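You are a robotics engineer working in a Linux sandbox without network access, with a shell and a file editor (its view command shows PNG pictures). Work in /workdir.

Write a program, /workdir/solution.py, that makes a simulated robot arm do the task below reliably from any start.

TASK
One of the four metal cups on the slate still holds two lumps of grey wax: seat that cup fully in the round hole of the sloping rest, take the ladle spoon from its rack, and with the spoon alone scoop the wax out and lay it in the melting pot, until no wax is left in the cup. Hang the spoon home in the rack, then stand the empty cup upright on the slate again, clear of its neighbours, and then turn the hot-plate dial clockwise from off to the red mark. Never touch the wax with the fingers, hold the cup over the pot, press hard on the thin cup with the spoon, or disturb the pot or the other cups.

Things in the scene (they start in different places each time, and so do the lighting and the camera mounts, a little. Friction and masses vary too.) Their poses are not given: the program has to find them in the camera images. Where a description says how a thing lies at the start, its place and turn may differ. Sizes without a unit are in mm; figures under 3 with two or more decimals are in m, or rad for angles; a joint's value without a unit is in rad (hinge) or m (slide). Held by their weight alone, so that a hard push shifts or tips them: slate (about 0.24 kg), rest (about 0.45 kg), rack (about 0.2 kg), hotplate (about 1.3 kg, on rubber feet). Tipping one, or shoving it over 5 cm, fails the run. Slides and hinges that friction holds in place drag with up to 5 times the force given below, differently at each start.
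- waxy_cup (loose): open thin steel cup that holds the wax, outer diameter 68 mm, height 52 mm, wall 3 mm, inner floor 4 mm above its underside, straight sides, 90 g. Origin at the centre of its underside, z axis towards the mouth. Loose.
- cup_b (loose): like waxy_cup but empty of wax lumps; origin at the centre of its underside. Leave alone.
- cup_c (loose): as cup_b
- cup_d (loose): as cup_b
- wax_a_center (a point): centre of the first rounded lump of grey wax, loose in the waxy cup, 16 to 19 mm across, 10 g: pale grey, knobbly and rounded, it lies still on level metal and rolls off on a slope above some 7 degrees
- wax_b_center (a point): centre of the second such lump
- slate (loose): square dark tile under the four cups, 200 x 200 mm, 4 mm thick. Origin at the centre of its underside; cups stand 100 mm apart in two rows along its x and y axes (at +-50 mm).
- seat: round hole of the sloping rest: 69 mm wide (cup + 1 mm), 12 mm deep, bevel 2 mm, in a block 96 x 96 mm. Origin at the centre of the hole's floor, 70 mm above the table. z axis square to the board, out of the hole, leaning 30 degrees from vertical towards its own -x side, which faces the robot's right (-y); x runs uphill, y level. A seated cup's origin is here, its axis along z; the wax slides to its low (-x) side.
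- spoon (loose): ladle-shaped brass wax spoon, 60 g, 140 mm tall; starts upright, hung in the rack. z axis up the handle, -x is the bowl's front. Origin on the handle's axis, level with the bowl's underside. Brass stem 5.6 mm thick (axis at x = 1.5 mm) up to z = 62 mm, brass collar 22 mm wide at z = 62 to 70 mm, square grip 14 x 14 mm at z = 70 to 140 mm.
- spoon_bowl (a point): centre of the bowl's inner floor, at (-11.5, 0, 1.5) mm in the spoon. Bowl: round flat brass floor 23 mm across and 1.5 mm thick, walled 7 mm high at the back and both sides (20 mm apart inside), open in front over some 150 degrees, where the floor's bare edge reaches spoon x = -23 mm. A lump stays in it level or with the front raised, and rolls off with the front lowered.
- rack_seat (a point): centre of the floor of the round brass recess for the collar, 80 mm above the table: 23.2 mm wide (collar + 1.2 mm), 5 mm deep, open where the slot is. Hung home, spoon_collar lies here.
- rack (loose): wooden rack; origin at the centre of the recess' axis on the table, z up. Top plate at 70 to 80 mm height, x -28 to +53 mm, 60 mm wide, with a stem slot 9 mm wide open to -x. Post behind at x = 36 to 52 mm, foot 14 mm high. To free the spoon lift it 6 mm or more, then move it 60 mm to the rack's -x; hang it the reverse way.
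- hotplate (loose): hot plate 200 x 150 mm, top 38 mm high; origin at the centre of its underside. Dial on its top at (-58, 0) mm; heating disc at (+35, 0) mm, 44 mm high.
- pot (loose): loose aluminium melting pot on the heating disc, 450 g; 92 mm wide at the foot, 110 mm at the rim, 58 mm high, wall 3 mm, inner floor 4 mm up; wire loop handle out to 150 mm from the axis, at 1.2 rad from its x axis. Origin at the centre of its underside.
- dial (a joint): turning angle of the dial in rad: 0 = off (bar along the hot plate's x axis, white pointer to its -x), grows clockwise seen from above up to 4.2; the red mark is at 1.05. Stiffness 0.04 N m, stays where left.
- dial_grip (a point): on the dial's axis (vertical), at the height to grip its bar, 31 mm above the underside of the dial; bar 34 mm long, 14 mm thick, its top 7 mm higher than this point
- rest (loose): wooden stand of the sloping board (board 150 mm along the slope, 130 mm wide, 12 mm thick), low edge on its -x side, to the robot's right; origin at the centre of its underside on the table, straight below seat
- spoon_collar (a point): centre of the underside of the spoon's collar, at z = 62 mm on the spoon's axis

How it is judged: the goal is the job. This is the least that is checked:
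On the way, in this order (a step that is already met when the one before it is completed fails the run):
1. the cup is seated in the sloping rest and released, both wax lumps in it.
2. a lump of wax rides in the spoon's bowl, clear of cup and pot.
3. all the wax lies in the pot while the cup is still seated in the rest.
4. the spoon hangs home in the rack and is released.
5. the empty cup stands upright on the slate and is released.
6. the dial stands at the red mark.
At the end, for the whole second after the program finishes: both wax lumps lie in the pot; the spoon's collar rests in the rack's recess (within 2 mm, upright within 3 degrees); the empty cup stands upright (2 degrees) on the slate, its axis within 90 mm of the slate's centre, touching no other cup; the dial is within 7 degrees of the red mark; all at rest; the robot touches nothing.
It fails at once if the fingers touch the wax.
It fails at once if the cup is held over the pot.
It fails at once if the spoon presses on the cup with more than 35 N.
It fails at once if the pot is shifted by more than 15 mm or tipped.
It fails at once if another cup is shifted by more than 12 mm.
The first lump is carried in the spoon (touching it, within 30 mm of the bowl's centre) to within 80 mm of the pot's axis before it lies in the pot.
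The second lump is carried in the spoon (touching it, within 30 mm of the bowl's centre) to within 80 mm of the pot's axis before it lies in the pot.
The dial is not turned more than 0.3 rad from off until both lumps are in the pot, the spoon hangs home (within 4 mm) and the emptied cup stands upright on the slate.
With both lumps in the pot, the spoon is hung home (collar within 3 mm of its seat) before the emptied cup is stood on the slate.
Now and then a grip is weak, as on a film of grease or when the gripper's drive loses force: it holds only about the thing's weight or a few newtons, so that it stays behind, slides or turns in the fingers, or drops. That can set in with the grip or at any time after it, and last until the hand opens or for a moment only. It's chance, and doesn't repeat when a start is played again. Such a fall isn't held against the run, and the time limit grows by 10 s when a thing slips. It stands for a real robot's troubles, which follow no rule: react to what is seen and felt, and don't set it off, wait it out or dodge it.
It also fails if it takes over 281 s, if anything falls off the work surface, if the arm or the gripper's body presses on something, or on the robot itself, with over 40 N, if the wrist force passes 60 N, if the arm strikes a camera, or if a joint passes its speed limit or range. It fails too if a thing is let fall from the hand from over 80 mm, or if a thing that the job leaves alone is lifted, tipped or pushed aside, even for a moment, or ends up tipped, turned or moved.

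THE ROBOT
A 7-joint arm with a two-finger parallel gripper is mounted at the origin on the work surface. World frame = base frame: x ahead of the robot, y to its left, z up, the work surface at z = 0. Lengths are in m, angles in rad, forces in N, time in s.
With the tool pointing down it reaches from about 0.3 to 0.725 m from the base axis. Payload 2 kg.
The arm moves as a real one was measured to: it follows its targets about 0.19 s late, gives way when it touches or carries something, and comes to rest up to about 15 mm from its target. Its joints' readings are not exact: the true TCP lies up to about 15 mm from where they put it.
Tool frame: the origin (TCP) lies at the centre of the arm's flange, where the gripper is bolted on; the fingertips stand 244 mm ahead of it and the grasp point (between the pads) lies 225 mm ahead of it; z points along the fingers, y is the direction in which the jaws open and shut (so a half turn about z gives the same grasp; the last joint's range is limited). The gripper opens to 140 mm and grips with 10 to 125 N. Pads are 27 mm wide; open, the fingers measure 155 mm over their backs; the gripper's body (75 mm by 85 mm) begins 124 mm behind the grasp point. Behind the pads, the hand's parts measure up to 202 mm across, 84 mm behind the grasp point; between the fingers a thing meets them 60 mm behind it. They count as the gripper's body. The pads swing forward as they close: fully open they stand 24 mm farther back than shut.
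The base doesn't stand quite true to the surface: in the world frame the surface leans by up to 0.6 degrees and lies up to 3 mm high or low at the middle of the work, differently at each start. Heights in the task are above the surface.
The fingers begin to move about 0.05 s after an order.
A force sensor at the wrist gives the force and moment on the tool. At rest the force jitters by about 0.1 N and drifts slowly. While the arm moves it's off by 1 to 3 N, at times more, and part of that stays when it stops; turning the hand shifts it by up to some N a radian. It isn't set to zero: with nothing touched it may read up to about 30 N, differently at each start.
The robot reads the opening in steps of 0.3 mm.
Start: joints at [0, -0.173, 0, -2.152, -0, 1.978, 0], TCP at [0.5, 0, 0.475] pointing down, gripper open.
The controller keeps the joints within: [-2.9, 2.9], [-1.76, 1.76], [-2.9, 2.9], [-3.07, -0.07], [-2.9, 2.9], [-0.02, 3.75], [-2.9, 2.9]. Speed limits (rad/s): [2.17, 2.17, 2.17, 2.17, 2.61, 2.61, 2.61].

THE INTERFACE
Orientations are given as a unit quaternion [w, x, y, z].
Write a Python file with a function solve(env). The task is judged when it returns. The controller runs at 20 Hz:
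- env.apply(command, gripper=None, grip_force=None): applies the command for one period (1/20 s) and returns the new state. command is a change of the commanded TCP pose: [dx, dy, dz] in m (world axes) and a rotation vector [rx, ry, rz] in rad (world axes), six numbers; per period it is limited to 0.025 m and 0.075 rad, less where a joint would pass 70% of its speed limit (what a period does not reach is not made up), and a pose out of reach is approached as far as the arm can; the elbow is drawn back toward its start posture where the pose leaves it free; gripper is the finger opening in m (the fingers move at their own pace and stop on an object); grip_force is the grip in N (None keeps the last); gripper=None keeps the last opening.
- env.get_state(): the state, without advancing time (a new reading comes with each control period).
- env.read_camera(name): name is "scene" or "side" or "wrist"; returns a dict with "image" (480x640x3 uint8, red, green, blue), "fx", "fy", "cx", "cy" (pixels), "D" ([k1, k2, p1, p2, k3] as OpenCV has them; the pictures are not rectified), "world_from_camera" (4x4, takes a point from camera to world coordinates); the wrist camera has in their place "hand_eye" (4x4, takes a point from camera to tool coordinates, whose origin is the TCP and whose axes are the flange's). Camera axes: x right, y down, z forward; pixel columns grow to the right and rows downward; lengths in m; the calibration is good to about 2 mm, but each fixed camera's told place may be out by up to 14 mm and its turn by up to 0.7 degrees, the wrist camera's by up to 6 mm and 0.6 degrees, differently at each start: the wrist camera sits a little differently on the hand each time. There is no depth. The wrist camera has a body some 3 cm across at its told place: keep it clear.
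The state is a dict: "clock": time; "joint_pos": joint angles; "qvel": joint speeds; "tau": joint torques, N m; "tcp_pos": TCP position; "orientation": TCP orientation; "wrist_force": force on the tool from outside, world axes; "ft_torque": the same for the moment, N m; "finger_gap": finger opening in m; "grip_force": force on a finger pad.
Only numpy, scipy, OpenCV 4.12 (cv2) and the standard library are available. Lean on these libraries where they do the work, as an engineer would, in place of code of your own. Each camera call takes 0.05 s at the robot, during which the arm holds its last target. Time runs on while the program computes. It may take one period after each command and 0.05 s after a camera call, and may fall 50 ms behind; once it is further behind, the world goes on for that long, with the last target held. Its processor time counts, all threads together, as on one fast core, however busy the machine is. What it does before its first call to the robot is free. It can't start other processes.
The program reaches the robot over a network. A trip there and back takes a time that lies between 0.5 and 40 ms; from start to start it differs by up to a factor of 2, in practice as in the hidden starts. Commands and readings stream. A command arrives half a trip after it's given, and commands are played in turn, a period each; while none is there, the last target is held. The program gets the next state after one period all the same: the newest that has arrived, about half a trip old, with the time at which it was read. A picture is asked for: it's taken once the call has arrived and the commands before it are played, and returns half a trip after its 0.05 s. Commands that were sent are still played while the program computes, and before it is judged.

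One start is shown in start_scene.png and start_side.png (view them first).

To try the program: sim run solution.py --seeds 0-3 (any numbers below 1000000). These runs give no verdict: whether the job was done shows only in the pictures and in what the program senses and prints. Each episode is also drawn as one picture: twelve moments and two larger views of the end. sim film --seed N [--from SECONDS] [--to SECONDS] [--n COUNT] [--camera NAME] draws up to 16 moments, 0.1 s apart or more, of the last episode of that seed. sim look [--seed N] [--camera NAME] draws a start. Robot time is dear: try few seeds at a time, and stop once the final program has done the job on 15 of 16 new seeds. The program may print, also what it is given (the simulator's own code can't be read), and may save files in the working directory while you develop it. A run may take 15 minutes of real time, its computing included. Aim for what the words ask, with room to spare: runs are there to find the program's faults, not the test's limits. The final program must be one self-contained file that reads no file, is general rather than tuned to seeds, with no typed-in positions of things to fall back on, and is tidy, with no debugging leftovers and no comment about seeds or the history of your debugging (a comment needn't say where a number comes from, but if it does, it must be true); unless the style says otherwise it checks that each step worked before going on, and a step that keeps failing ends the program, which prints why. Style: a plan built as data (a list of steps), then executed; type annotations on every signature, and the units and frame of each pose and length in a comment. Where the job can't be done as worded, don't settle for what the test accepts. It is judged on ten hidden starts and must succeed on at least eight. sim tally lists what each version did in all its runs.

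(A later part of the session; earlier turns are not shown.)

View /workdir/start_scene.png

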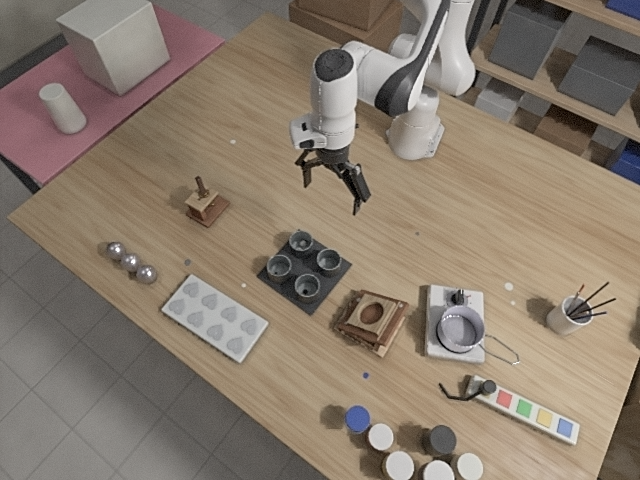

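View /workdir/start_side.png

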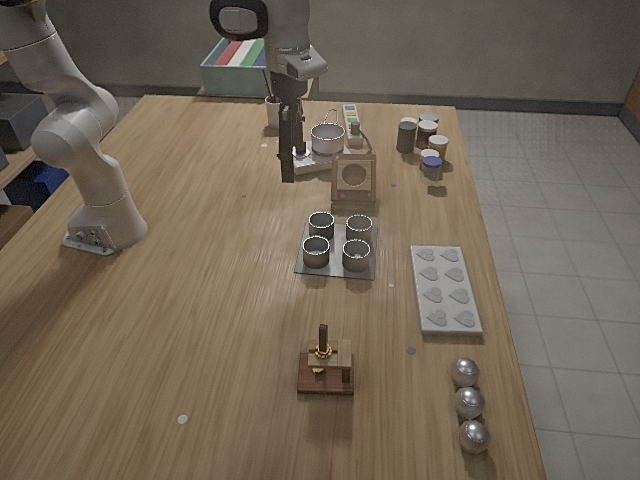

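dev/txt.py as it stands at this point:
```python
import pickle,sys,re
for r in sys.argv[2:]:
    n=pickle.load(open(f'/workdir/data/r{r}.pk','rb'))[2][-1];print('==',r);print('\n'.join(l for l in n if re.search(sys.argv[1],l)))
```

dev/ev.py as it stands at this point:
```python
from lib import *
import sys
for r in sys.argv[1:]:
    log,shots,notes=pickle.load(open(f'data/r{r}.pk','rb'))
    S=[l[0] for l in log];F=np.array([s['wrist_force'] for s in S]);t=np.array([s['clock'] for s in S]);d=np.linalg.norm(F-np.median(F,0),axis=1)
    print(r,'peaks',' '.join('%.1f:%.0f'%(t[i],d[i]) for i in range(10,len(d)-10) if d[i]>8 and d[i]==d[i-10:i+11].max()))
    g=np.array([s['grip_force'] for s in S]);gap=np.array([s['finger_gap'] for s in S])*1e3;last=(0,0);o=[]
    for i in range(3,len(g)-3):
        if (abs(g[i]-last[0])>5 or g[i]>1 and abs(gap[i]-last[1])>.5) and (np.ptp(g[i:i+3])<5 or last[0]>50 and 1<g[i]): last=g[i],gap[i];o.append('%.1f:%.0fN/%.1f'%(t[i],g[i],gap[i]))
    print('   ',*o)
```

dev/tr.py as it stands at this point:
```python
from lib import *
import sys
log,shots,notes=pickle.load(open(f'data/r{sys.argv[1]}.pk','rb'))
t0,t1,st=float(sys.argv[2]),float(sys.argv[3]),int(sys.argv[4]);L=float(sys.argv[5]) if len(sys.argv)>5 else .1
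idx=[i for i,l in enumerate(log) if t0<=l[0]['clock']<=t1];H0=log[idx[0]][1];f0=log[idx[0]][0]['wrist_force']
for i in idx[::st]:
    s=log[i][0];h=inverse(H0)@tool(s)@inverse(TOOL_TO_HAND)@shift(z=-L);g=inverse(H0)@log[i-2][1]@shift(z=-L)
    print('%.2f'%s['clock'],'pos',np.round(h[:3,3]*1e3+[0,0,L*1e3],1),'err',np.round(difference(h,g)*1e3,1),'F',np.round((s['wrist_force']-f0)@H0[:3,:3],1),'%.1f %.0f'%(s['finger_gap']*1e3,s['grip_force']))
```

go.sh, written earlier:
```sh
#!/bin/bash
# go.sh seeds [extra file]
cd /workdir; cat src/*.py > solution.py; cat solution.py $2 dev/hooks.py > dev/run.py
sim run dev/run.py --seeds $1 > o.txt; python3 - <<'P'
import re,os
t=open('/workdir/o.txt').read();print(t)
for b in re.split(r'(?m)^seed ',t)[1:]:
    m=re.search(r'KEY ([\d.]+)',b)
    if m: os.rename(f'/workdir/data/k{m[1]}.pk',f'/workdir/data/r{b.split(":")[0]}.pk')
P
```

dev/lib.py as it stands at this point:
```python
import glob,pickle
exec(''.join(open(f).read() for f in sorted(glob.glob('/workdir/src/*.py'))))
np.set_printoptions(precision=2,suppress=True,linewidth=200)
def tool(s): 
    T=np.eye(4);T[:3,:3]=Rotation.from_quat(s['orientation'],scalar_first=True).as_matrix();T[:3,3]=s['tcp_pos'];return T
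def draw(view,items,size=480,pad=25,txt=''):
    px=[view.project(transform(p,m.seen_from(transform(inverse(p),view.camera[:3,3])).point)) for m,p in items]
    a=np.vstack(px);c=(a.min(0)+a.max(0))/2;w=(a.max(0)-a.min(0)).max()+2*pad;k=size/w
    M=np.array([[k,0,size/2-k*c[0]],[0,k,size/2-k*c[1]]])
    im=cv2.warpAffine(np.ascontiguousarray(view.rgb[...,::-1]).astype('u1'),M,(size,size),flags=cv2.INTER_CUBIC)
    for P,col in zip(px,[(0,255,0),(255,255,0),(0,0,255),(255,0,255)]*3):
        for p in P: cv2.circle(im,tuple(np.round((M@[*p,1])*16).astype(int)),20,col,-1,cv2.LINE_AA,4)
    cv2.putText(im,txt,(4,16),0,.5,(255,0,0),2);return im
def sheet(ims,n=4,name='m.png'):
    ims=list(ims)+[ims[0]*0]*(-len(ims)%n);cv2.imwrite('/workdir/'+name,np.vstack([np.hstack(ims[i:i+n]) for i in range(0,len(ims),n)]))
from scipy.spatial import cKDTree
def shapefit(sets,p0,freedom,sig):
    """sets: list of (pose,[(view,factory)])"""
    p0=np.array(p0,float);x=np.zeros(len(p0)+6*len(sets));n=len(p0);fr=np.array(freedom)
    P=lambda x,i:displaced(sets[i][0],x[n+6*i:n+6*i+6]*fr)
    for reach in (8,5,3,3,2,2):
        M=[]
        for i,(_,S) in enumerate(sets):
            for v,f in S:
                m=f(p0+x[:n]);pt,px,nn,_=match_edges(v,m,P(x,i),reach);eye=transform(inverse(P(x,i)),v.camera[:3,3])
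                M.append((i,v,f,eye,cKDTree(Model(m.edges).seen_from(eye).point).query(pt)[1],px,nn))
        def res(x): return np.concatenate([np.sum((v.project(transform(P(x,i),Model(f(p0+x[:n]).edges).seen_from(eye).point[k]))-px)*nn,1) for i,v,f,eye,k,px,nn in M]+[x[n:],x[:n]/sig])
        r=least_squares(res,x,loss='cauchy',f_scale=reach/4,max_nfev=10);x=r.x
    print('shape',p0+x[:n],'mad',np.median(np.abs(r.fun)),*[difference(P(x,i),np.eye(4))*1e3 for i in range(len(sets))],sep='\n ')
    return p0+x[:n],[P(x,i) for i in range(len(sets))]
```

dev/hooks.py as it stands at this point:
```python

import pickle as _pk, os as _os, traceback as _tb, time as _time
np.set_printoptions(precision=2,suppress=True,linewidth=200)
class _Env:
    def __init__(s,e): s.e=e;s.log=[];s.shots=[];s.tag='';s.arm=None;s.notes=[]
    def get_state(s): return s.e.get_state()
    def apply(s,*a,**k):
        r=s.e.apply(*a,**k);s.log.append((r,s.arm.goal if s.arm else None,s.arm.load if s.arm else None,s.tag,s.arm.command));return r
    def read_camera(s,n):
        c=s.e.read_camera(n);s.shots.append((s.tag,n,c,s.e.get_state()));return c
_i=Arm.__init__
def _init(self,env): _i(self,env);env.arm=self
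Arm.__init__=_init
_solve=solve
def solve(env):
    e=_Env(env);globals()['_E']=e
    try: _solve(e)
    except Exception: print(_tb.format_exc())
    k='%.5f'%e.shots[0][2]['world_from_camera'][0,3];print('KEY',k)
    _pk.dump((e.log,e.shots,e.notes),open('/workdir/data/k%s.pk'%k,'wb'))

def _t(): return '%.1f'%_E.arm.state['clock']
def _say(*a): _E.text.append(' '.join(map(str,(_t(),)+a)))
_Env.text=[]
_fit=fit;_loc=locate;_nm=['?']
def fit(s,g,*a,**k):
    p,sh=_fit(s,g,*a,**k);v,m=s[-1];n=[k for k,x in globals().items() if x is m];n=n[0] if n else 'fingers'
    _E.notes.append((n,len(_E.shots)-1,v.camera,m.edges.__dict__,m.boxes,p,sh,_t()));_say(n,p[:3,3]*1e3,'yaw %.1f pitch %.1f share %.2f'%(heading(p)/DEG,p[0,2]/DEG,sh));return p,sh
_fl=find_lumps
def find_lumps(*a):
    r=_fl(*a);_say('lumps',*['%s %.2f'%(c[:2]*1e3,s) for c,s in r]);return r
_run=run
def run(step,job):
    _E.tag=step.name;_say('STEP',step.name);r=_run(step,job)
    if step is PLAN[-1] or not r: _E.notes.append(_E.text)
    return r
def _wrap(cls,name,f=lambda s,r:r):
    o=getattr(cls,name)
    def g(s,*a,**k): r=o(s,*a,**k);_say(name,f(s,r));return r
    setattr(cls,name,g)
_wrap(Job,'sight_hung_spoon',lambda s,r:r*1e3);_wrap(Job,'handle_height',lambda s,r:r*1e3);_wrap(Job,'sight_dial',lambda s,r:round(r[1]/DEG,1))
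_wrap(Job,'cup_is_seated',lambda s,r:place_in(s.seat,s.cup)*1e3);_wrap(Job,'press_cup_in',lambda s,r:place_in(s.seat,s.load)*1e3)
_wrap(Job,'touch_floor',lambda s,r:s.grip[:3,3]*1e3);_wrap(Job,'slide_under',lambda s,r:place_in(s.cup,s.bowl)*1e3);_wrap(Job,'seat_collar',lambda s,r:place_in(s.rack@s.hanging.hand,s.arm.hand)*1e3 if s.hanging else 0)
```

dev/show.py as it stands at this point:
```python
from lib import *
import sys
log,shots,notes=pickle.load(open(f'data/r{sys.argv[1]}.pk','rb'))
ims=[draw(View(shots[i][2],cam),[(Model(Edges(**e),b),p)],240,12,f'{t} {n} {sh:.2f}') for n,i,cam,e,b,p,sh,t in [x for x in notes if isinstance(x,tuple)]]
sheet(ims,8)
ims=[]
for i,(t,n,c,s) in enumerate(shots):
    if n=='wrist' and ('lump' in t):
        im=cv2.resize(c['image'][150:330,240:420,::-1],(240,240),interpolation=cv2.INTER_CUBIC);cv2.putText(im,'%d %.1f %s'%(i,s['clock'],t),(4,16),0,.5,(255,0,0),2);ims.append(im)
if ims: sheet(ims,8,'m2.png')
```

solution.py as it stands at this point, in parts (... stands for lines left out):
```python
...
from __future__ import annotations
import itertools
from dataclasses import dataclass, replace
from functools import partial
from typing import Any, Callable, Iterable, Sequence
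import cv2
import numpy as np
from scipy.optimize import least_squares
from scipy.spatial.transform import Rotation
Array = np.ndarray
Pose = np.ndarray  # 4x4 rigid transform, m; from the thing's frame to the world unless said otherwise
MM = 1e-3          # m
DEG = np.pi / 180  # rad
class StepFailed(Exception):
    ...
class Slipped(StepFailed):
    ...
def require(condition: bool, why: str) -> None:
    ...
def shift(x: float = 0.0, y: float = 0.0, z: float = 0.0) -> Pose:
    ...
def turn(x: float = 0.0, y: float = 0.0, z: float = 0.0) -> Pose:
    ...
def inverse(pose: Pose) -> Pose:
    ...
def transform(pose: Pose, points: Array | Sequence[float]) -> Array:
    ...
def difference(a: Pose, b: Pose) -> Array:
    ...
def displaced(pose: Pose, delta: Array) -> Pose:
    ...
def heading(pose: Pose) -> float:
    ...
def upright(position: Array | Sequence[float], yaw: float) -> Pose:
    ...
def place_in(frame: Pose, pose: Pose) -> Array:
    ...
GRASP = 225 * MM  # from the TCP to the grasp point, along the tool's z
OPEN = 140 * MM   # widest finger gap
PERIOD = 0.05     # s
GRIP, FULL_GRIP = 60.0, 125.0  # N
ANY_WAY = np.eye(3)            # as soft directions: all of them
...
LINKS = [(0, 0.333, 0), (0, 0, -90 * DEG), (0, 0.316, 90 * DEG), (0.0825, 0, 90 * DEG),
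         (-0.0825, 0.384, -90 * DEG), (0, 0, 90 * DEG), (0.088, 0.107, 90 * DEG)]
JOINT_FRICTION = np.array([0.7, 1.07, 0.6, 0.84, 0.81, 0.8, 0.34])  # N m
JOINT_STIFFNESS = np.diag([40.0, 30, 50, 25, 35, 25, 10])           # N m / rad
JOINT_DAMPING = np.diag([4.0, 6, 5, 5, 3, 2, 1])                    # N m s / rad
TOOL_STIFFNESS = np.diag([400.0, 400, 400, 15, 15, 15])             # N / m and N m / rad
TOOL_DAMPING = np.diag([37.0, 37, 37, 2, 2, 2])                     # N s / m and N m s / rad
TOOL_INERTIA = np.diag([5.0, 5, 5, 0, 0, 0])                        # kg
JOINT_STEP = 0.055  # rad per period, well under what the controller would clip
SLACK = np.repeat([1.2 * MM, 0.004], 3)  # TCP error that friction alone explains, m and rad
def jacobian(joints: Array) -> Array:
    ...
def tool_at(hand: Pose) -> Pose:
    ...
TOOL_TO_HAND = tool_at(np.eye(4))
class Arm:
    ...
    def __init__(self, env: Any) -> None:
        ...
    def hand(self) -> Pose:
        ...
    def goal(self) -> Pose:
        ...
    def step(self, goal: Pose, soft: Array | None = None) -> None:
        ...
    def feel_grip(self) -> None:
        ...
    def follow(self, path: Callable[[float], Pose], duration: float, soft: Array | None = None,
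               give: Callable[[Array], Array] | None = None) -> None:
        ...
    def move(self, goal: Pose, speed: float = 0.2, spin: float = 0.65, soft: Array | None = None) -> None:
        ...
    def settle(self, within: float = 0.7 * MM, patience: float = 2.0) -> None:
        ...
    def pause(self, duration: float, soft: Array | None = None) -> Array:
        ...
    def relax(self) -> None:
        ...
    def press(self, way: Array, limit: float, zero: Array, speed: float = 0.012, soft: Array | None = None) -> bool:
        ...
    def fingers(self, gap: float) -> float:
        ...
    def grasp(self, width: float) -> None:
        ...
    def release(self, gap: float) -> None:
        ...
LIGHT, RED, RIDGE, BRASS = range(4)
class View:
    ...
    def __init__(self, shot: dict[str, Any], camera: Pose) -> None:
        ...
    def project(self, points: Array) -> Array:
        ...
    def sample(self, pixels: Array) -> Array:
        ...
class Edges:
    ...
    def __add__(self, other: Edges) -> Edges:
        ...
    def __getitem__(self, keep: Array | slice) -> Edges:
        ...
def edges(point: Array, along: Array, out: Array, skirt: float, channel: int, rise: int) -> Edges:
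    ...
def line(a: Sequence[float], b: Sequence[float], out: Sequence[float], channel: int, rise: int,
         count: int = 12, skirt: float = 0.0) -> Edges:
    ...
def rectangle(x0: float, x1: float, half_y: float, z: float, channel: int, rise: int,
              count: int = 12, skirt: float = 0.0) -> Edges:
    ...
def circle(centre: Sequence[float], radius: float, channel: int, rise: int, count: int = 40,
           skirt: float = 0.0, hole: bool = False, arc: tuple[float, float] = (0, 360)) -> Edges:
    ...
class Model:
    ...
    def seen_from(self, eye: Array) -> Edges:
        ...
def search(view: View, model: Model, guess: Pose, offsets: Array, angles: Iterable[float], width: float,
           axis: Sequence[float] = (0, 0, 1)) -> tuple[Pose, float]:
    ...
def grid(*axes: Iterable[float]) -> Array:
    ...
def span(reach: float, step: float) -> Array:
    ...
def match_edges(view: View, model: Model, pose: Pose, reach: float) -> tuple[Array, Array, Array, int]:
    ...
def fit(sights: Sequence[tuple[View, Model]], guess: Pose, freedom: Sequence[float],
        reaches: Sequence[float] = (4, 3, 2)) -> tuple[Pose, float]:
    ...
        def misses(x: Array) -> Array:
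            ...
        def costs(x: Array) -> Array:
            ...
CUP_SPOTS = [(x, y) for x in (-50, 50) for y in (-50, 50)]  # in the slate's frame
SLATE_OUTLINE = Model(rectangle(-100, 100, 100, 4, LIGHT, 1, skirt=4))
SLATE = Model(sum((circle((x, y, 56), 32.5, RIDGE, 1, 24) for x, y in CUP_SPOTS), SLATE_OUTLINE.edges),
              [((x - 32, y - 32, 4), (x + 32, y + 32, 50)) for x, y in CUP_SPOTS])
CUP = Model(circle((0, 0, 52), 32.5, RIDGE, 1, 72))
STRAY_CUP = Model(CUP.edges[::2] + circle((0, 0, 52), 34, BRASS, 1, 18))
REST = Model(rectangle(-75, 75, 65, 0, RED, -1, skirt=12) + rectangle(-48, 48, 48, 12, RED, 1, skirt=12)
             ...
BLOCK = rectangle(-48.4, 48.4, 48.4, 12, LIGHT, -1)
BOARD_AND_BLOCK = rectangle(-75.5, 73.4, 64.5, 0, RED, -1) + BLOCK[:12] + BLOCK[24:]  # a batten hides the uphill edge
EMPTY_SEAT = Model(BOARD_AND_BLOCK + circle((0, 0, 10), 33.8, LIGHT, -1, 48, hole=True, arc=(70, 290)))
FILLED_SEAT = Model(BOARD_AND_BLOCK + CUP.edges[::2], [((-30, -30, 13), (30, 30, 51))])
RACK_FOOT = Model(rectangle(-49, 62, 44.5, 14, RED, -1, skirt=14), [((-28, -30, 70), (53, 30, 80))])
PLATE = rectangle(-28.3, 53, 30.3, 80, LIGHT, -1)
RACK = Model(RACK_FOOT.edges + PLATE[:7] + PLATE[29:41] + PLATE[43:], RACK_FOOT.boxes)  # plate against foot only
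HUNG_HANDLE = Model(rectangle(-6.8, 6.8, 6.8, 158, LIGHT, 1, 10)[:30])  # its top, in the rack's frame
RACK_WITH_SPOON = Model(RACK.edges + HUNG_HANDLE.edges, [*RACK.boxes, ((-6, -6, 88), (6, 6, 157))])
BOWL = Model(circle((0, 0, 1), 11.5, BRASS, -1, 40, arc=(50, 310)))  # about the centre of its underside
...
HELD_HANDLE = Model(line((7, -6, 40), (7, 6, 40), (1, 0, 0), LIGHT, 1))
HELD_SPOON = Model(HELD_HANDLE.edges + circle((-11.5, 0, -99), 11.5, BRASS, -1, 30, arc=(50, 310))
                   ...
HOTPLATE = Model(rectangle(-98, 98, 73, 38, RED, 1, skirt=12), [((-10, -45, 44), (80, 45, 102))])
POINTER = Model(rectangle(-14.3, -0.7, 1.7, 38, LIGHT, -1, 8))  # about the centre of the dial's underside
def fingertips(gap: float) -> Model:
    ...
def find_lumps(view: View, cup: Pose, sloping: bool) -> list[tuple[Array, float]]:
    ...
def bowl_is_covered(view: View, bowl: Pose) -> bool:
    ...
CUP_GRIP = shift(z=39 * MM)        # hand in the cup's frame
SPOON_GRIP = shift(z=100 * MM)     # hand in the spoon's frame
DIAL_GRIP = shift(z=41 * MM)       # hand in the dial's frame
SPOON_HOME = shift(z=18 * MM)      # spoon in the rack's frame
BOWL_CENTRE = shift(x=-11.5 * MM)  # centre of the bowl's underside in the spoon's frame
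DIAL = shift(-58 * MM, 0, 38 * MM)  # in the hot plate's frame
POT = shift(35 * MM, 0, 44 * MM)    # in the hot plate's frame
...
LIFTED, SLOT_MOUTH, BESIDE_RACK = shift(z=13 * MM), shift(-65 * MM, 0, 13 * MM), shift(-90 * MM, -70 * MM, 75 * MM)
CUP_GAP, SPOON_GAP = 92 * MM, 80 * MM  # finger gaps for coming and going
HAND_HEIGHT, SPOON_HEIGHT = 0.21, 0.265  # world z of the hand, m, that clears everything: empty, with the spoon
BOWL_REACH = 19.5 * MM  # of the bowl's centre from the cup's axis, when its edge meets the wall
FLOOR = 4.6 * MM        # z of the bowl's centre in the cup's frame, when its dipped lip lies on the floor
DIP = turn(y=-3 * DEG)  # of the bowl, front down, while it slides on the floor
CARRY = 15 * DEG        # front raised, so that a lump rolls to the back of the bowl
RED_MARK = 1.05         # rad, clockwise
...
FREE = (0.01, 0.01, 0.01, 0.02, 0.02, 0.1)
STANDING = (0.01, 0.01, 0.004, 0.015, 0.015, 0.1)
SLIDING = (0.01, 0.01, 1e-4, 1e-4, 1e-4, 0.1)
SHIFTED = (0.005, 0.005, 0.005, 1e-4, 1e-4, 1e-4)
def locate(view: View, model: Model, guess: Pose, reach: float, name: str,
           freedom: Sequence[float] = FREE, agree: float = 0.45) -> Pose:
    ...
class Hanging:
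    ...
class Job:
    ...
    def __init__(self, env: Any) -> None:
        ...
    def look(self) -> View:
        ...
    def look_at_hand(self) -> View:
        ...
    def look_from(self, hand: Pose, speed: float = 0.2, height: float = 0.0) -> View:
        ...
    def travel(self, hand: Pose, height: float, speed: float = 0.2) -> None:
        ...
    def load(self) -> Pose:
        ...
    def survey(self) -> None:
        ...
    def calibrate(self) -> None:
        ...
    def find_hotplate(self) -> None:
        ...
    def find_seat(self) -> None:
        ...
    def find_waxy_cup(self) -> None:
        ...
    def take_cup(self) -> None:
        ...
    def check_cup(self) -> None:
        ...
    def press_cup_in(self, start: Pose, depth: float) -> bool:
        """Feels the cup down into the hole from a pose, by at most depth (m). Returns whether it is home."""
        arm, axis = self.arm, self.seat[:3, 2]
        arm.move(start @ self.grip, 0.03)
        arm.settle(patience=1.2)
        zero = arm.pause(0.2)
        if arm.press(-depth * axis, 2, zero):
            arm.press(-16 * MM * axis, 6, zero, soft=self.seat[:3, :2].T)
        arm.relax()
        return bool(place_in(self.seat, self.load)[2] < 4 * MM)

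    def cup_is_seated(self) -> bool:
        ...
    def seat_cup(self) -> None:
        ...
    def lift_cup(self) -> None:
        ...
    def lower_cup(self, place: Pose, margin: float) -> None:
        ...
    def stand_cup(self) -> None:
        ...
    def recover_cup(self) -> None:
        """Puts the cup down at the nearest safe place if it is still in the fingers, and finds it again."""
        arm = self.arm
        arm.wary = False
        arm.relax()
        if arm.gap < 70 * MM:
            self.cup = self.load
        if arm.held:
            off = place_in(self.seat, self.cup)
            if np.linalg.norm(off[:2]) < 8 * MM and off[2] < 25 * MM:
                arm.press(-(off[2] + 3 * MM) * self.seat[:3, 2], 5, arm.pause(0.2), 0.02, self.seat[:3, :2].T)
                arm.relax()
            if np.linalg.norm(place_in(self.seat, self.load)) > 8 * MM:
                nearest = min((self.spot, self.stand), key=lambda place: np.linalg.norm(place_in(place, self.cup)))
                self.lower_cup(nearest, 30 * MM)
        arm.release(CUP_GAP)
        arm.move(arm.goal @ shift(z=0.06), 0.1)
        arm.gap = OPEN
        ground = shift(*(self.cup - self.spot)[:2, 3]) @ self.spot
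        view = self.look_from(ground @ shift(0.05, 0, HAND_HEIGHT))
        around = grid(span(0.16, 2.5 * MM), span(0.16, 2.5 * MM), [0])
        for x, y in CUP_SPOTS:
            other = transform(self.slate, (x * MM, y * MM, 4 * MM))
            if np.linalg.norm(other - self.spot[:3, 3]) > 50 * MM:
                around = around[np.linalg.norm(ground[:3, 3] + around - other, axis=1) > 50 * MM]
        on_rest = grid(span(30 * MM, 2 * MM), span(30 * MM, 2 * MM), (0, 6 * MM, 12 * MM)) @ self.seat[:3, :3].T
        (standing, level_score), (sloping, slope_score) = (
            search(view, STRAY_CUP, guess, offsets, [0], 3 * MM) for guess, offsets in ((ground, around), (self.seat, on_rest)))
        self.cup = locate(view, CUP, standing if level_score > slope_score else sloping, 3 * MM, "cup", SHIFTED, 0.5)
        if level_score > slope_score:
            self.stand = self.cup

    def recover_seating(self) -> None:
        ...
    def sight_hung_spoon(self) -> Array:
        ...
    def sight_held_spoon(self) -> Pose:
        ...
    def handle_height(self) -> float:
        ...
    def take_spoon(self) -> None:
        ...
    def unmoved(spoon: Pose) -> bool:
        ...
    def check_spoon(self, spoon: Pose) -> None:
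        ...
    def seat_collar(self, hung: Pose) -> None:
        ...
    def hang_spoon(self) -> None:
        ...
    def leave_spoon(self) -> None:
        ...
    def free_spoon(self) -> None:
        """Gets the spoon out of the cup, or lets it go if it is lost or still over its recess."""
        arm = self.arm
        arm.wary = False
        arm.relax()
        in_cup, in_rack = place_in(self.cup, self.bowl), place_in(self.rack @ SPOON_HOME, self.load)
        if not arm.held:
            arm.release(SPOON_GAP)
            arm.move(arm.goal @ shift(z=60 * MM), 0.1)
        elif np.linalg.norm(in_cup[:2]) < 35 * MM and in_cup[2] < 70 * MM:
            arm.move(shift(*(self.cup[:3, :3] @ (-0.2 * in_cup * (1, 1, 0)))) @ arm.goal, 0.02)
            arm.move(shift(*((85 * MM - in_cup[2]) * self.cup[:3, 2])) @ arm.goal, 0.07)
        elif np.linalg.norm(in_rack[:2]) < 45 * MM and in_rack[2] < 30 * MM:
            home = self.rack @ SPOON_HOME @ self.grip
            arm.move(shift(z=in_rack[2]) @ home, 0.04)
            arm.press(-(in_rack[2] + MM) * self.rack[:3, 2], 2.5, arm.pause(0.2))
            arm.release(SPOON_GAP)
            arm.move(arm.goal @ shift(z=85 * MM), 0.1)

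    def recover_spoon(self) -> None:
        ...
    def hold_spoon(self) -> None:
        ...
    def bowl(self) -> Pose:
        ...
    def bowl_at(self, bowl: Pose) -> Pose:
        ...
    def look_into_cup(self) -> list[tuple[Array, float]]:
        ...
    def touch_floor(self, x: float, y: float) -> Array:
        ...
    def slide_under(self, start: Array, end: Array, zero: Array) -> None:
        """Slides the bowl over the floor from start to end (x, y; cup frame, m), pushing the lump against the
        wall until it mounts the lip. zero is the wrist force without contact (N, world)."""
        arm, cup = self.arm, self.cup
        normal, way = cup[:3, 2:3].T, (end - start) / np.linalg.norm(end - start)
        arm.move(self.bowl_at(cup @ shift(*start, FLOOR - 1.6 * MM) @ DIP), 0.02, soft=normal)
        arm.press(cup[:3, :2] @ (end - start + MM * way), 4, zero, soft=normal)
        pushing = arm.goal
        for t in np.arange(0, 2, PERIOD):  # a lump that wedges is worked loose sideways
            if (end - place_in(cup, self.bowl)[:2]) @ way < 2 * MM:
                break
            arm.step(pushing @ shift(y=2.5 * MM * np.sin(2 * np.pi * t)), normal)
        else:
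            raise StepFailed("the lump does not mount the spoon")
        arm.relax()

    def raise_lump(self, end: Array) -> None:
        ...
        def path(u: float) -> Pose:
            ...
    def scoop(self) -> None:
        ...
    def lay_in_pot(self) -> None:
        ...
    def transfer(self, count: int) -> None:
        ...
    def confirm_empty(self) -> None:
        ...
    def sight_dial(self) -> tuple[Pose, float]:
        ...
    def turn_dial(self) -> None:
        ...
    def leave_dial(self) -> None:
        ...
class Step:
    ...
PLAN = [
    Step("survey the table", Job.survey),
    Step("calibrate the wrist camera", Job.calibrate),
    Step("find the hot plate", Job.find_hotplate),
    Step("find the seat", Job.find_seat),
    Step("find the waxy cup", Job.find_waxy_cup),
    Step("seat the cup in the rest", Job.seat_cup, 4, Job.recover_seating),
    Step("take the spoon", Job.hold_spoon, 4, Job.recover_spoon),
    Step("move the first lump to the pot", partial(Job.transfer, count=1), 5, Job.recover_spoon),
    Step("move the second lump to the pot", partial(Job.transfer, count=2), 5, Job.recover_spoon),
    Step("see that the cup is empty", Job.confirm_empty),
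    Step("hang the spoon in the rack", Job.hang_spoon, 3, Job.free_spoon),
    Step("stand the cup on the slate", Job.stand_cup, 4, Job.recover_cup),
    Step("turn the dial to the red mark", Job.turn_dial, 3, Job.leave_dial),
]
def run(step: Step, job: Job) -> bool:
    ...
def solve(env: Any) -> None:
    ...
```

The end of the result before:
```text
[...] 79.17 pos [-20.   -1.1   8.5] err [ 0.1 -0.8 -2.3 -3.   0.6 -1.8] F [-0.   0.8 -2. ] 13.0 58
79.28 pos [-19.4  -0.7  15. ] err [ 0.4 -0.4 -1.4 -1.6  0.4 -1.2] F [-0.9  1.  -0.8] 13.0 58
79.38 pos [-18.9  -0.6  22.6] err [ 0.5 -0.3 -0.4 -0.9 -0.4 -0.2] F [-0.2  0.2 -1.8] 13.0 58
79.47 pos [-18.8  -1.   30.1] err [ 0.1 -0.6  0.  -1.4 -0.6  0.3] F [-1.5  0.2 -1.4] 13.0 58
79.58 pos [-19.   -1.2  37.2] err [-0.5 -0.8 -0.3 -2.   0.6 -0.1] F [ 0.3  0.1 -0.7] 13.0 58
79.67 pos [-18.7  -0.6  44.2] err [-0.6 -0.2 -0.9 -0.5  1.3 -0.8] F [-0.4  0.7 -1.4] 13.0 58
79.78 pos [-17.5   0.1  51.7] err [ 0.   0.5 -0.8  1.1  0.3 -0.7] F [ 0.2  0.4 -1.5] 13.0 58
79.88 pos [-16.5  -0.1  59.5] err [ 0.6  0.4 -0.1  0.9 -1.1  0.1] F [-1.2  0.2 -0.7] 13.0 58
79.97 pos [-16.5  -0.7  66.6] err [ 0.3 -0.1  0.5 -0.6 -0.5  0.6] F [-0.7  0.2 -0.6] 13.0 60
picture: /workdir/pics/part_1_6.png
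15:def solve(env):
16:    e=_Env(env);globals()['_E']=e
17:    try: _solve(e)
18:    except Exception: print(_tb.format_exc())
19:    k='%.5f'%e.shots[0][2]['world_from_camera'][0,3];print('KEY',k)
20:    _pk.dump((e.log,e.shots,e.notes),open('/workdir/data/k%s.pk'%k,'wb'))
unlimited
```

```bash
cd /workdir && cat > dev/sub.py <<'E'
def sub(f,a,b):
    t=open(f).read();assert t.count(a)==1,(a,t.count(a));open(f,'w').write(t.replace(a,b))
def between(f,a,b,new):
    t=open(f).read();assert t.count(a)==1,a;i=t.index(a);j=t.index(b,i);open(f,'w').write(t[:i]+new+t[j:])
A,B,C,D,J=['/workdir/src/'+n+'.py' for n in('a_geom','b_arm','c_vision','d_models','e_job')];H='/workdir/dev/hooks.py'
E
python3 - <<'E'
exec(open('dev/sub.py').read())
between(J,"        arm.press(cup[:3, :2] @ (end - start + MM * way), 4, zero, soft=normal)","        arm.relax()",'''        first, along, length = arm.goal, cup[:3, :2] @ way, np.linalg.norm(end - start) + MM
        travelled = wedged = 0.0  # m, s
        while travelled < length or (end - place_in(cup, self.bowl)[:2]) @ way > 2 * MM:
            if travelled < length and (zero - arm.state["wrist_force"]) @ along < 4:
                travelled += 0.012 * PERIOD
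            else:  # a lump that wedges is worked loose sideways
                wedged += PERIOD
                require(wedged < 3, "the lump does not mount the spoon")
            aside = 2.5 * MM * np.sin(2 * np.pi * max(wedged - 0.3, 0))
            arm.step(shift(*(travelled * along)) @ first @ shift(y=aside), normal)
''')
sub(J,'''            arm.move(shift(*(self.cup[:3, :3] @ (-0.2 * in_cup * (1, 1, 0)))) @ arm.goal, 0.02)
            arm.move(shift(*((85 * MM - in_cup[2]) * self.cup[:3, 2])) @ arm.goal, 0.07)
''','''            # Away from the low wall first, so that a lump on the bowl rolls off inside the cup.
            arm.press(self.cup[:3, :3] @ (8 * MM - in_cup[0], -in_cup[1], 5 * MM), 3, arm.pause(0.2), 0.02)
            arm.relax()
            arm.move(shift(*(15 * MM * self.cup[:3, 2])) @ arm.goal, 0.02)
            arm.move(shift(*((65 * MM - in_cup[2]) * self.cup[:3, 2])) @ arm.goal, 0.06)
''')
sub(H,"    _pk.dump((e.log,e.shots,e.notes),","    for x in e.shots: x[2]['image']=cv2.imencode('.jpg',x[2]['image'],[1,98,cv2.IMWRITE_JPEG_SAMPLING_FACTOR,cv2.IMWRITE_JPEG_SAMPLING_FACTOR_444])[1]\n    if not e.notes or not isinstance(e.notes[-1],list): e.notes.append(e.text)\n    _pk.dump((e.log,e.shots,e.notes),")
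open(H,'a').write('''
_bc=bowl_is_covered
def bowl_is_covered(view,bowl):
    pts=grid((-5 * MM, -2 * MM, MM), span(3 * MM, 3 * MM), [8 * MM])
    r=_bc(view,bowl);_say('covered',r,np.sort(view.sample(view.project(transform(bowl,pts))[None])[0,:,BRASS]));return r
''')
open('dev/lib.py','a').write('''
_load=pickle.load
def load(r):
    d=_load(open(f'/workdir/data/r{r}.pk','rb'))
    for x in d[1]:
        if x[2]['image'].ndim<3: x[2]['image']=cv2.imdecode(x[2]['image'],1)
    return d
''')
sub('dev/show.py',"pickle.load(open(f'data/r{sys.argv[1]}.pk','rb'))","load(sys.argv[1])")
E
cp data/r6.pk data/r6b.pk
echo 'PLAN=PLAN[:7]+[replace(PLAN[7],tries=1)]' > dev/x.py; dev/go.sh 8 dev/x.py; python3 dev/txt.py 'HELD|lumps|covered|slide' 8; python3 dev/show.py 8
```

View /workdir/m.png

```text
seed 8: ran (92.02 s, 2.21 s of it while the program computed)
  peaks (forces smoothed over 0.04 s; joint_speed as a share of its limit): {'wrist_N': 20.57, 'joint_speed': 0.47}
  printed:
    21.2 s: seat the cup in the rest: the grip has lost its force
    Done after 91 s.
    KEY 1.05086
seed 8 drawn, picture: /workdir/pics/film_49_8.png
1 run

== 8
14.4 lumps [ 0.5 13.5] 0.52 [ -3.5 -13. ] 0.43
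14.4 lumps [ 4. -5.] 0.15 [-11.5   1. ] 0.14
14.4 lumps [-10.5   1.5] 0.09 [3.5 4. ] 0.06
14.4 lumps [4. 4.] 0.24 [ -8.  -18.5] 0.20
46.4 lumps [-21.   7.] 0.46 [-18.  -10.5] 0.45
61.2 HELD_SPOON [-0.   -0.07  2.31] yaw 0.0 pitch -1.2 share 0.82
66.2 lumps [-17.5 -10.5] 0.45 [-20.5   7.5] 0.41
66.2 HELD_SPOON [-0.    0.32  1.68] yaw -0.0 pitch -1.2 share 0.72
73.8 slide_under [-17.37   8.29   4.38]
81.3 covered True [0.09 0.09 0.09 0.11 0.11 0.12 0.16 0.2  0.28]
85.2 covered True [0.08 0.08 0.09 0.1  0.1  0.12 0.17 0.25 0.25]
89.3 covered False [0.9  0.9  0.9  0.92 0.92 0.92 0.93 0.93 0.95]
```

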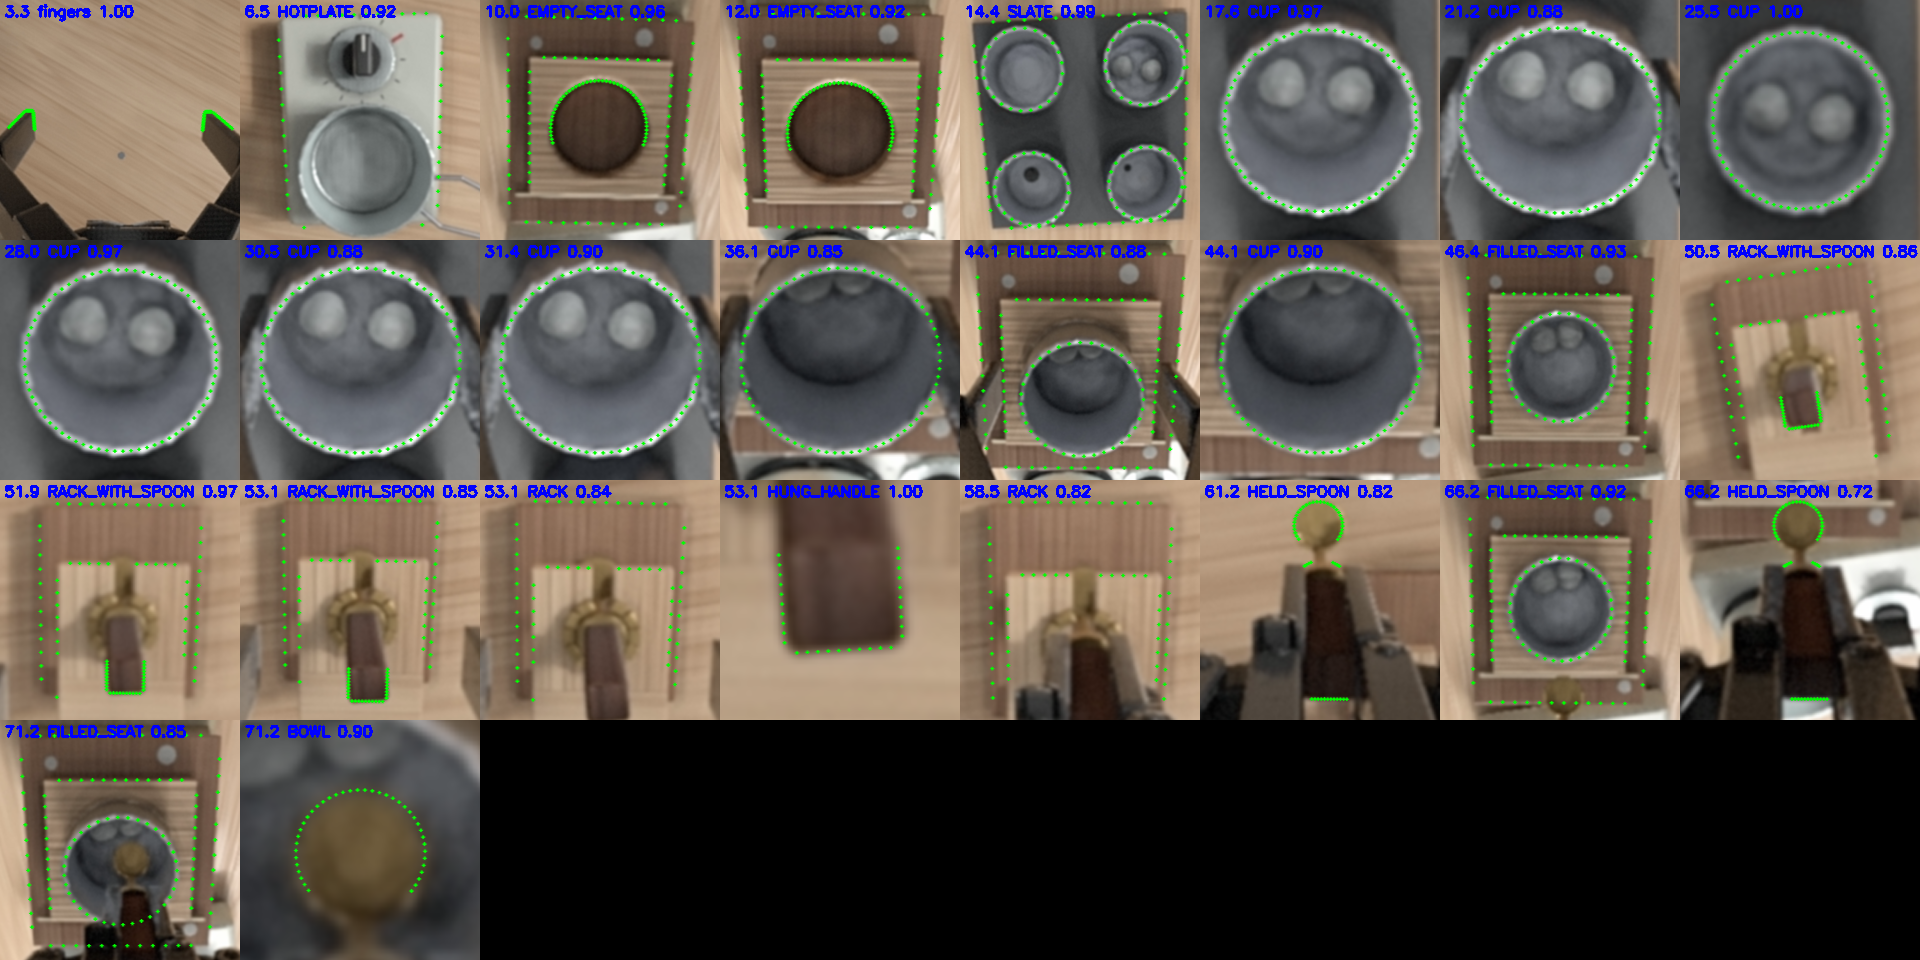

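```bash
cd /workdir && python3 dev/ev.py 8; python3 dev/txt.py 'press_cup|seated|SEAT' 8;  python3 dev/tr.py 8 20.3 23.5 2 .04;python3 dev/tr.py 8 37 44 3 .04; cat > dev/hs.py <<'E'
from lib import *
for r in ('6b',7,8):
    log,shots,notes=load(r);N=[x for x in notes if isinstance(x,tuple) and x[0]=='HELD_SPOON'];ref=N[0][5]
    for n,i,cam,e,b,p,sh,t in N[:4]:
        v=View(shots[i][2],cam)
        f=lambda z,a:'%.2f'%fit([(v,HELD_SPOON)],shift(z=z*MM)@ref@turn(y=a*DEG),(1e-5,.5*MM,2*MM,1e-5,.01,1e-5),(3,2))[1]
        print(r,t,f(0,0),'z',[f(z,0) for z in(-20,-10,-5,5,10)],'pitch',[f(0,a) for a in(-6,-3,-1.5,1.5,3,6)])
E
python3 dev/hs.py
```

```text
8 peaks 21.7:27
    20.7:57N/65.1 20.9:12N/66.7 21.2:7N/66.7 21.5:129N/62.6 22.2:55N/65.1 22.3:0N/76.5 30.1:61N/64.8 43.7:3N/67.0 56.3:53N/13.3 70.9:59N/13.3
== 8
10.0 EMPTY_SEAT [508.81 165.44  68.11] yaw 89.1 pitch -0.6 share 0.96
12.0 EMPTY_SEAT [508.73 166.34  68.31] yaw 89.3 pitch -0.6 share 0.92
39.4 press_cup_in [ 2.17 -3.7   8.84]
43.4 press_cup_in [ 4.31 -1.63 -3.7 ]
44.1 FILLED_SEAT [510.32 171.35  67.7 ] yaw 89.4 pitch -0.6 share 0.88
44.1 cup_is_seated [ 0.35  0.05 -1.06]
46.4 FILLED_SEAT [511.7  168.92  68.34] yaw 89.1 pitch -0.7 share 0.93
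66.2 FILLED_SEAT [511.73 167.37  66.7 ] yaw 88.5 pitch -0.8 share 0.92
71.2 FILLED_SEAT [509.92 169.68  67.14] yaw 89.2 pitch -0.6 share 0.85
20.34 pos [-0.2  0.2 -0.3] err [-0.2  0.2 -0.3 -0.1 -0.8 -2.8] F [0. 0. 0.] 71.7 0
20.44 pos [ 0.5 -0.  -0.3] err [ 0.5 -0.  -0.3 -0.2 -0.9 -1.4] F [ 0.6  0.7 -0.4] 69.2 0
20.54 pos [ 0.8 -0.2 -0.2] err [ 0.8 -0.2 -0.2 -0.3 -0.9 -0.6] F [0.4 2.7 6.8] 67.0 9
20.64 pos [ 0.7 -0.6  0.2] err [ 0.7 -0.6  0.2 -1.2 -0.6 -0.5] F [ 0.7  1.  -0.1] 65.7 40
20.74 pos [ 0.6 -0.8  0.4] err [ 0.6 -0.8  0.4 -1.3  0.1  0.7] F [ 0.9  0.4 -0.9] 64.8 61
20.84 pos [ 0.6 -0.8  0.4] err [ 0.6 -0.8  0.4 -1.2  0.6  1.9] F [ 0.6 -0.3  0.4] 64.8 60
20.94 pos [ 0.6 -0.6  0.4] err [ 0.6 -0.6  0.4 -0.9  0.4  1.7] F [ 0.8 -0.1 -0.7] 66.7 12
21.04 pos [ 0.5 -0.6  0.4] err [ 0.5 -0.6  0.4 -0.8  0.3  1.4] F [ 0.6  0.3 -0.7] 66.7 7
21.23 pos [ 0.5 -0.5  0.4] err [ 0.5 -0.5  0.4 -0.8  0.2  1.3] F [ 0.5  0.2 -0.6] 66.7 7
21.32 pos [ 0.5 -0.6  0.4] err [ 0.  -0.  -0.1  0.  -0.1  0. ] F [ 0.2  0.4 -0.2] 66.7 7
21.43 pos [ 0.7 -0.6  0.4] err [ 0.2 -0.1  0.  -0.  -0.1  0.3] F [ 0.2  0.5 -0.2] 66.7 7
21.52 pos [-0.3 -4.3  5.5] err [-0.8 -3.7  5.2 -9.1  2.6  0.5] F [ 0.2 -0.5 -0.2] 62.6 129
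21.62 pos [ 0.1 -2.9  4.1] err [-0.4 -2.3  3.8 -6.1  1.6  0.6] F [ 0.5 -0.4 -1.6] 62.6 129
21.73 pos [ 0.8 -0.1  1.2] err [ 0.3  0.4  0.8  0.2 -0.4  0.1] F [ 3.2  6.3 25.5] 62.6 133
21.82 pos [ 0.6 -0.4  1.3] err [ 0.2  0.1  0.9 -0.3 -0.2  0. ] F [ 0.5 -0.2 -0.6] 62.6 130
21.93 pos [ 0.6 -0.5  1.2] err [ 0.1  0.1  2.4 -0.4 -0.2 -0. ] F [0.4 0.7 2.3] 62.6 130
22.02 pos [ 0.5 -0.8  1.2] err [ 0.  -0.3  3.8 -1.3  0.  -0. ] F [0.8 1.  4.7] 62.6 130
22.12 pos [ 0.3 -1.2  1.2] err [-0.2 -0.6  5.3 -2.3  0.3 -0.2] F [0.4 1.6 6.3] 62.6 130
22.23 pos [ 0.  -1.9  1.1] err [-0.5 -1.3  6.7 -4.3  0.9 -0.4] F [-0.   0.5  0.6] 65.1 55
22.32 pos [ 0.4 -1.1 -0.9] err [ 0.   0.1 -2.1  0.3 -0.1 -0. ] F [ 0.4 -0.1 -0.7] 89.1 0
22.43 pos [ 0.7 -1.2 -1.1] err [ 0.4  0.  -2.3  0.6 -0.3  0.6] F [ 0.6  0.  -0.3] 92.0 0
22.52 pos [ 0.8 -1.3 -1. ] err [ 0.5 -0.1 -2.2  0.4 -0.3  1. ] F [ 0.9 -0.1 -0.2] 92.0 0
22.62 pos [ 0.9 -1.3 -1. ] err [ 0.6 -0.1 -2.2  0.4 -0.3  1. ] F [ 0.7 -0.  -0.2] 92.0 0
22.73 pos [ 1.  -1.3 -1. ] err [ 0.2 -0.1  0.  -0.  -0.1  0.3] F [ 0.2 -0.  -0. ] 92.0 0
22.82 pos [ 1.2 -1.4 -1. ] err [ 0.4 -0.1  0.  -0.  -0.1  0.7] F [ 0.4  0.  -0.3] 92.0 0
22.93 pos [ 1.3 -1.4 -1. ] err [ 0.5 -0.2  0.  -0.  -0.1  1. ] F [0.4 0.2 0.1] 92.0 0
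23.02 pos [ 1.2 -1.6 -0.8] err [ 0.4 -0.3 -1.5 -0.5 -0.   0.9] F [ 0.9 -0.1 -1.1] 92.0 0
23.12 pos [ 0.6 -2.8  1.7] err [-0.2 -1.5 -3.5 -3.4  0.9  0.5] F [ 0.7  0.1 -0.1] 92.0 0
23.23 pos [ 0.5 -3.2  7.5] err [-0.3 -1.9 -4.5 -2.4  0.5  0.5] F [-0.2  0.2 -0.7] 92.0 0
23.32 pos [ 0.8 -3.  16.2] err [-0.  -1.8 -3.9 -0.2 -0.3  1. ] F [-0.8  0.7 -1.6] 92.0 0
23.43 pos [ 1.2 -2.1 26.1] err [ 0.3 -1.  -2.9  1.4 -0.9  1.1] F [0.9 0.1 0.2] 92.0 0
37.03 pos [-0.7  1.  -0.6] err [-0.7  1.  -0.6  2.   0.3  0.3] F [0. 0. 0.] 64.8 61
37.18 pos [-0.4  0.6 -0.4] err [-0.4  0.6 -0.4  1.2  0.   0.4] F [ 0.1 -0.5 -0.1] 64.8 61
37.33 pos [-0.1  0.6 -0.6] err [-0.1  0.6 -0.6  1.3 -0.3  0.6] F [-0.3  0.1 -0.6] 64.8 61
37.48 pos [-0.6  0.4 -0.3] err [-0.6  0.4 -0.3  0.8 -0.1 -0.3] F [-0.4 -0.4 -0.2] 64.8 61
37.63 pos [-0.8  0.4 -0.2] err [-0.8  0.4 -0.2  0.6  0.  -0.7] F [-0.9  0.  -0.7] 64.8 61
37.78 pos [-0.1  0.4 -0.5] err [-0.1  0.4 -0.5  1.1  0.1 -1. ] F [-0.3  0.4 -0.4] 64.8 61
37.93 pos [-0.3  0.4 -0.4] err [-0.3  0.4 -0.4  0.8  0.2 -1.5] F [-0.1  0.2 -1. ] 64.8 61
38.08 pos [-1.1  0.1  0. ] err [-1.1  0.1  0.   0.   0.3 -2.9] F [-0.4 -0.  -0.2] 64.8 61
38.23 pos [-0.3  0.4 -0.4] err [-0.3  0.4  0.2  0.9  0.3 -1.4] F [-0.6 -0.1 -0.4] 64.8 61
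38.38 pos [ 0.8  0.2 -2.1] err [ 0.8  0.2  0.3  0.9  0.4 -0.2] F [ 0.5 -0.3 -0. ] 64.8 61
38.53 pos [ 0.4 -0.8 -4.1] err [ 0.4 -0.8  0.1 -1.4 -0.4 -0.9] F [-0.3 -0.6 -0.8] 64.8 61
38.68 pos [-0.6 -0.1 -6.4] err [-0.6 -0.1 -0.4  0.7  0.  -0.6] F [-0.2 -0.7 -0.5] 64.8 61
38.83 pos [-0.3  0.1 -7.5] err [-0.3  0.1  0.3  0.7  0.8  0.2] F [-0.1 -0.1  1.7] 64.8 61
38.98 pos [ 0.2 -1.4 -7.4] err [ 0.3 -1.4  2.2 -3.5 -0.4 -1.7] F [-0.1  0.3  2.6] 64.8 61
39.13 pos [ 0.3 -2.6 -7.5] err [ 0.3 -2.6  3.9 -6.9  0.1 -1. ] F [0.1 0.8 4.2] 64.8 61
39.28 pos [ 0.6 -3.  -7.7] err [ 0.6 -3.   5.5 -7.9  0.4 -0.5] F [0.2 1.  5.2] 64.8 61
39.43 pos [ 1.5 -4.3 -8.4] err [  1.5  -4.3   6.6 -11.3  -1.   -0.1] F [0.3 0.8 6.1] 64.8 62
39.58 pos [ 1.5 -5.1 -8.3] err [ 0.2 -1.6 -0.5 -3.3 -0.2 -0.1] F [-0.   0.1 -0.2] 64.8 61
39.73 pos [-0.1 -3.9 -7.2] err [-1.7 -1.2 -1.2 -2.4 -2.7 -4.8] F [-0.2  0.6 -0.2] 64.8 61
39.88 pos [ 0.9 -1.6 -5.6] err [-1.2  0.1 -2.   0.5 -3.7 -1.9] F [ 0.3  0.1 -0.9] 64.8 61
40.03 pos [ 2.5  0.5 -2.8] err [-0.2  1.2 -1.3  2.4 -2.9 -1.5] F [-0.2 -0.2 -1.2] 64.8 61
40.18 pos [1.8 0.8 0.3] err [-1.1  0.9  0.4  0.6 -0.6 -2. ] F [-0.6 -0.5  0.3] 64.8 61
40.33 pos [2.4 0.8 0.2] err [-0.6  0.8  0.2  0.8 -0.4 -0.6] F [-0.2  0.1 -0.7] 64.8 61
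40.48 pos [ 3.2  1.1 -0.3] err [ 0.2  1.1 -0.3  1.7 -0.4  0.7] F [ 0.1 -0.1 -0.6] 64.8 61
40.63 pos [2.4 0.7 0.2] err [-0.6  0.7  0.2  0.7 -0.3 -0.7] F [-0.4 -0.1 -0.2] 64.8 61
40.78 pos [2.5 0.3 0.2] err [-0.5  0.3  0.2  0.4 -0.3 -0.5] F [-0.5 -0.8 -0.6] 64.8 61
40.93 pos [ 3.1  0.5 -0.1] err [ 0.1  0.5 -0.1  1.  -0.3 -0.4] F [-0.3 -0.2 -0.4] 64.8 61
41.08 pos [2.8 0.4 0. ] err [-0.2  0.4  0.   0.8 -0.3 -1. ] F [ 0.1 -0.1 -0.3] 64.8 61
41.23 pos [2.7 0.3 0.1] err [-0.3  0.3  0.1  0.6 -0.3 -1.2] F [-0.   0.1 -0.3] 64.8 61
41.38 pos [ 2.3 -0.4 -1.7] err [-0.7 -0.4  0.1 -0.6  2.4 -0. ] F [-0.3  0.4 -0.6] 64.8 61
41.53 pos [ 1.7 -0.4 -4.8] err [-1.3 -0.3 -1.2  0.8  3.9 -0.8] F [-0.  -0.1 -1.2] 64.8 61
41.68 pos [ 2.2 -0.  -5.5] err [-0.8 -0.  -0.1  1.2  1.3 -2.5] F [ 0.2  0.1 -0.4] 64.8 61
41.83 pos [ 3.5  0.5 -6.6] err [ 0.5  0.5  0.6  1.7 -2.2 -1.3] F [ 0.2 -0.2 -0.5] 64.8 61
41.98 pos [ 3.4  0.5 -8.3] err [ 0.4  0.5  0.7  1.6 -0.9 -0.7] F [0.6 0.3 3.7] 64.8 61
42.13 pos [ 3.2 -0.7 -8.5] err [ 0.2 -0.7  2.3 -1.7 -1.1 -0.5] F [-0.1  0.2  1.8] 64.8 61
42.28 pos [  2.5  -1.5 -12.1] err [-0.5 -1.5  0.5 -3.1  0.3 -0.5] F [ 0.3 -0.3 -0.3] 64.8 61
42.43 pos [  2.2  -0.4 -16. ] err [-0.8 -0.3 -1.6  2.   1.6 -0.1] F [ 0.8 -1.4 -0.4] 64.8 61
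42.58 pos [  2.6  -0.4 -16.3] err [-0.4 -0.4 -0.1  1.6 -0.2 -2.2] F [-0.2 -0.3 -0.2] 64.8 61
42.73 pos [  3.   -0.5 -17.1] err [-0.  -0.4  0.9  0.6 -2.  -2. ] F [-0.4 -0.7  0.1] 64.8 61
42.88 pos [  2.4  -0.6 -19.5] err [-0.6 -0.6  0.3 -0.4  0.1 -1.1] F [-0.1  0.1 -0.3] 64.8 61
43.03 pos [  2.3  -0.9 -20.2] err [-0.7 -0.9  1.4 -0.9  0.6 -1. ] F [-0.1  0.1  3.2] 64.8 61
43.18 pos [  2.7  -1.1 -20.4] err [-0.3 -1.1  3.1 -1.7 -1.3 -0.3] F [0.1 0.4 4. ] 64.8 61
43.33 pos [  3.3  -1.6 -20.7] err [ 0.3 -1.6  4.5 -3.1 -3.7 -1.4] F [0.3 1.1 5.7] 64.8 62
43.48 pos [  3.6  -2.  -20.9] err [ 0.6 -1.9  5.9 -4.1 -3.  -0.3] F [0.1 1.5 6.6] 64.8 62
43.63 pos [  3.6  -2.1 -20.8] err [ 0.3 -0.4 -0.1 -1.   0.6  1. ] F [1.1 0.7 2.5] 64.8 61
43.78 pos [  3.6  -2.1 -20.8] err [-0.   0.  -0.   0.1 -0.  -0. ] F [0.9 0.1 0.4] 90.4 0
43.93 pos [  3.6  -2.1 -20.8] err [-0.   0.  -0.   0.1 -0.  -0. ] F [0.7 0.  0.6] 92.0 0
6b 63.8 0.78 z ['0.30', '0.58', '0.56', '0.70', '0.72'] pitch ['0.14', '0.34', '0.72', '0.72', '0.32', '0.16']
6b 69.1 0.88 z ['0.28', '0.72', '0.64', '0.64', '0.32'] pitch ['0.34', '0.22', '0.82', '0.80', '0.18', '0.24']
6b 82.5 0.78 z ['0.24', '0.70', '0.62', '0.42', '0.46'] pitch ['0.38', '0.22', '0.72', '0.60', '0.34', '0.10']
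6b 109.3 0.70 z ['0.24', '0.76', '0.64', '0.40', '0.42'] pitch ['0.26', '0.50', '0.64', '0.54', '0.22', '0.10']
7 58.2 0.80 z ['0.24', '0.52', '0.54', '0.60', '0.82'] pitch ['0.20', '0.26', '0.72', '0.78', '0.38', '0.04']
7 63.1 0.72 z ['0.38', '0.58', '0.50', '0.52', '0.58'] pitch ['0.30', '0.54', '0.70', '0.74', '0.26', '0.12']
7 90.9 0.72 z ['0.42', '0.46', '0.48', '0.62', '0.48'] pitch ['0.22', '0.44', '0.56', '0.70', '0.32', '0.28']
7 123.5 0.80 z ['0.20', '0.50', '0.54', '0.60', '0.84'] pitch ['0.20', '0.56', '0.70', '0.80', '0.36', '0.02']
8 61.2 0.86 z ['0.16', '0.54', '0.56', '0.54', '0.62'] pitch ['0.24', '0.48', '0.80', '0.86', '0.12', '0.16']
8 66.2 0.68 z ['0.22', '0.50', '0.48', '0.48', '0.54'] pitch ['0.26', '0.64', '0.56', '0.68', '0.20', '0.28']
```

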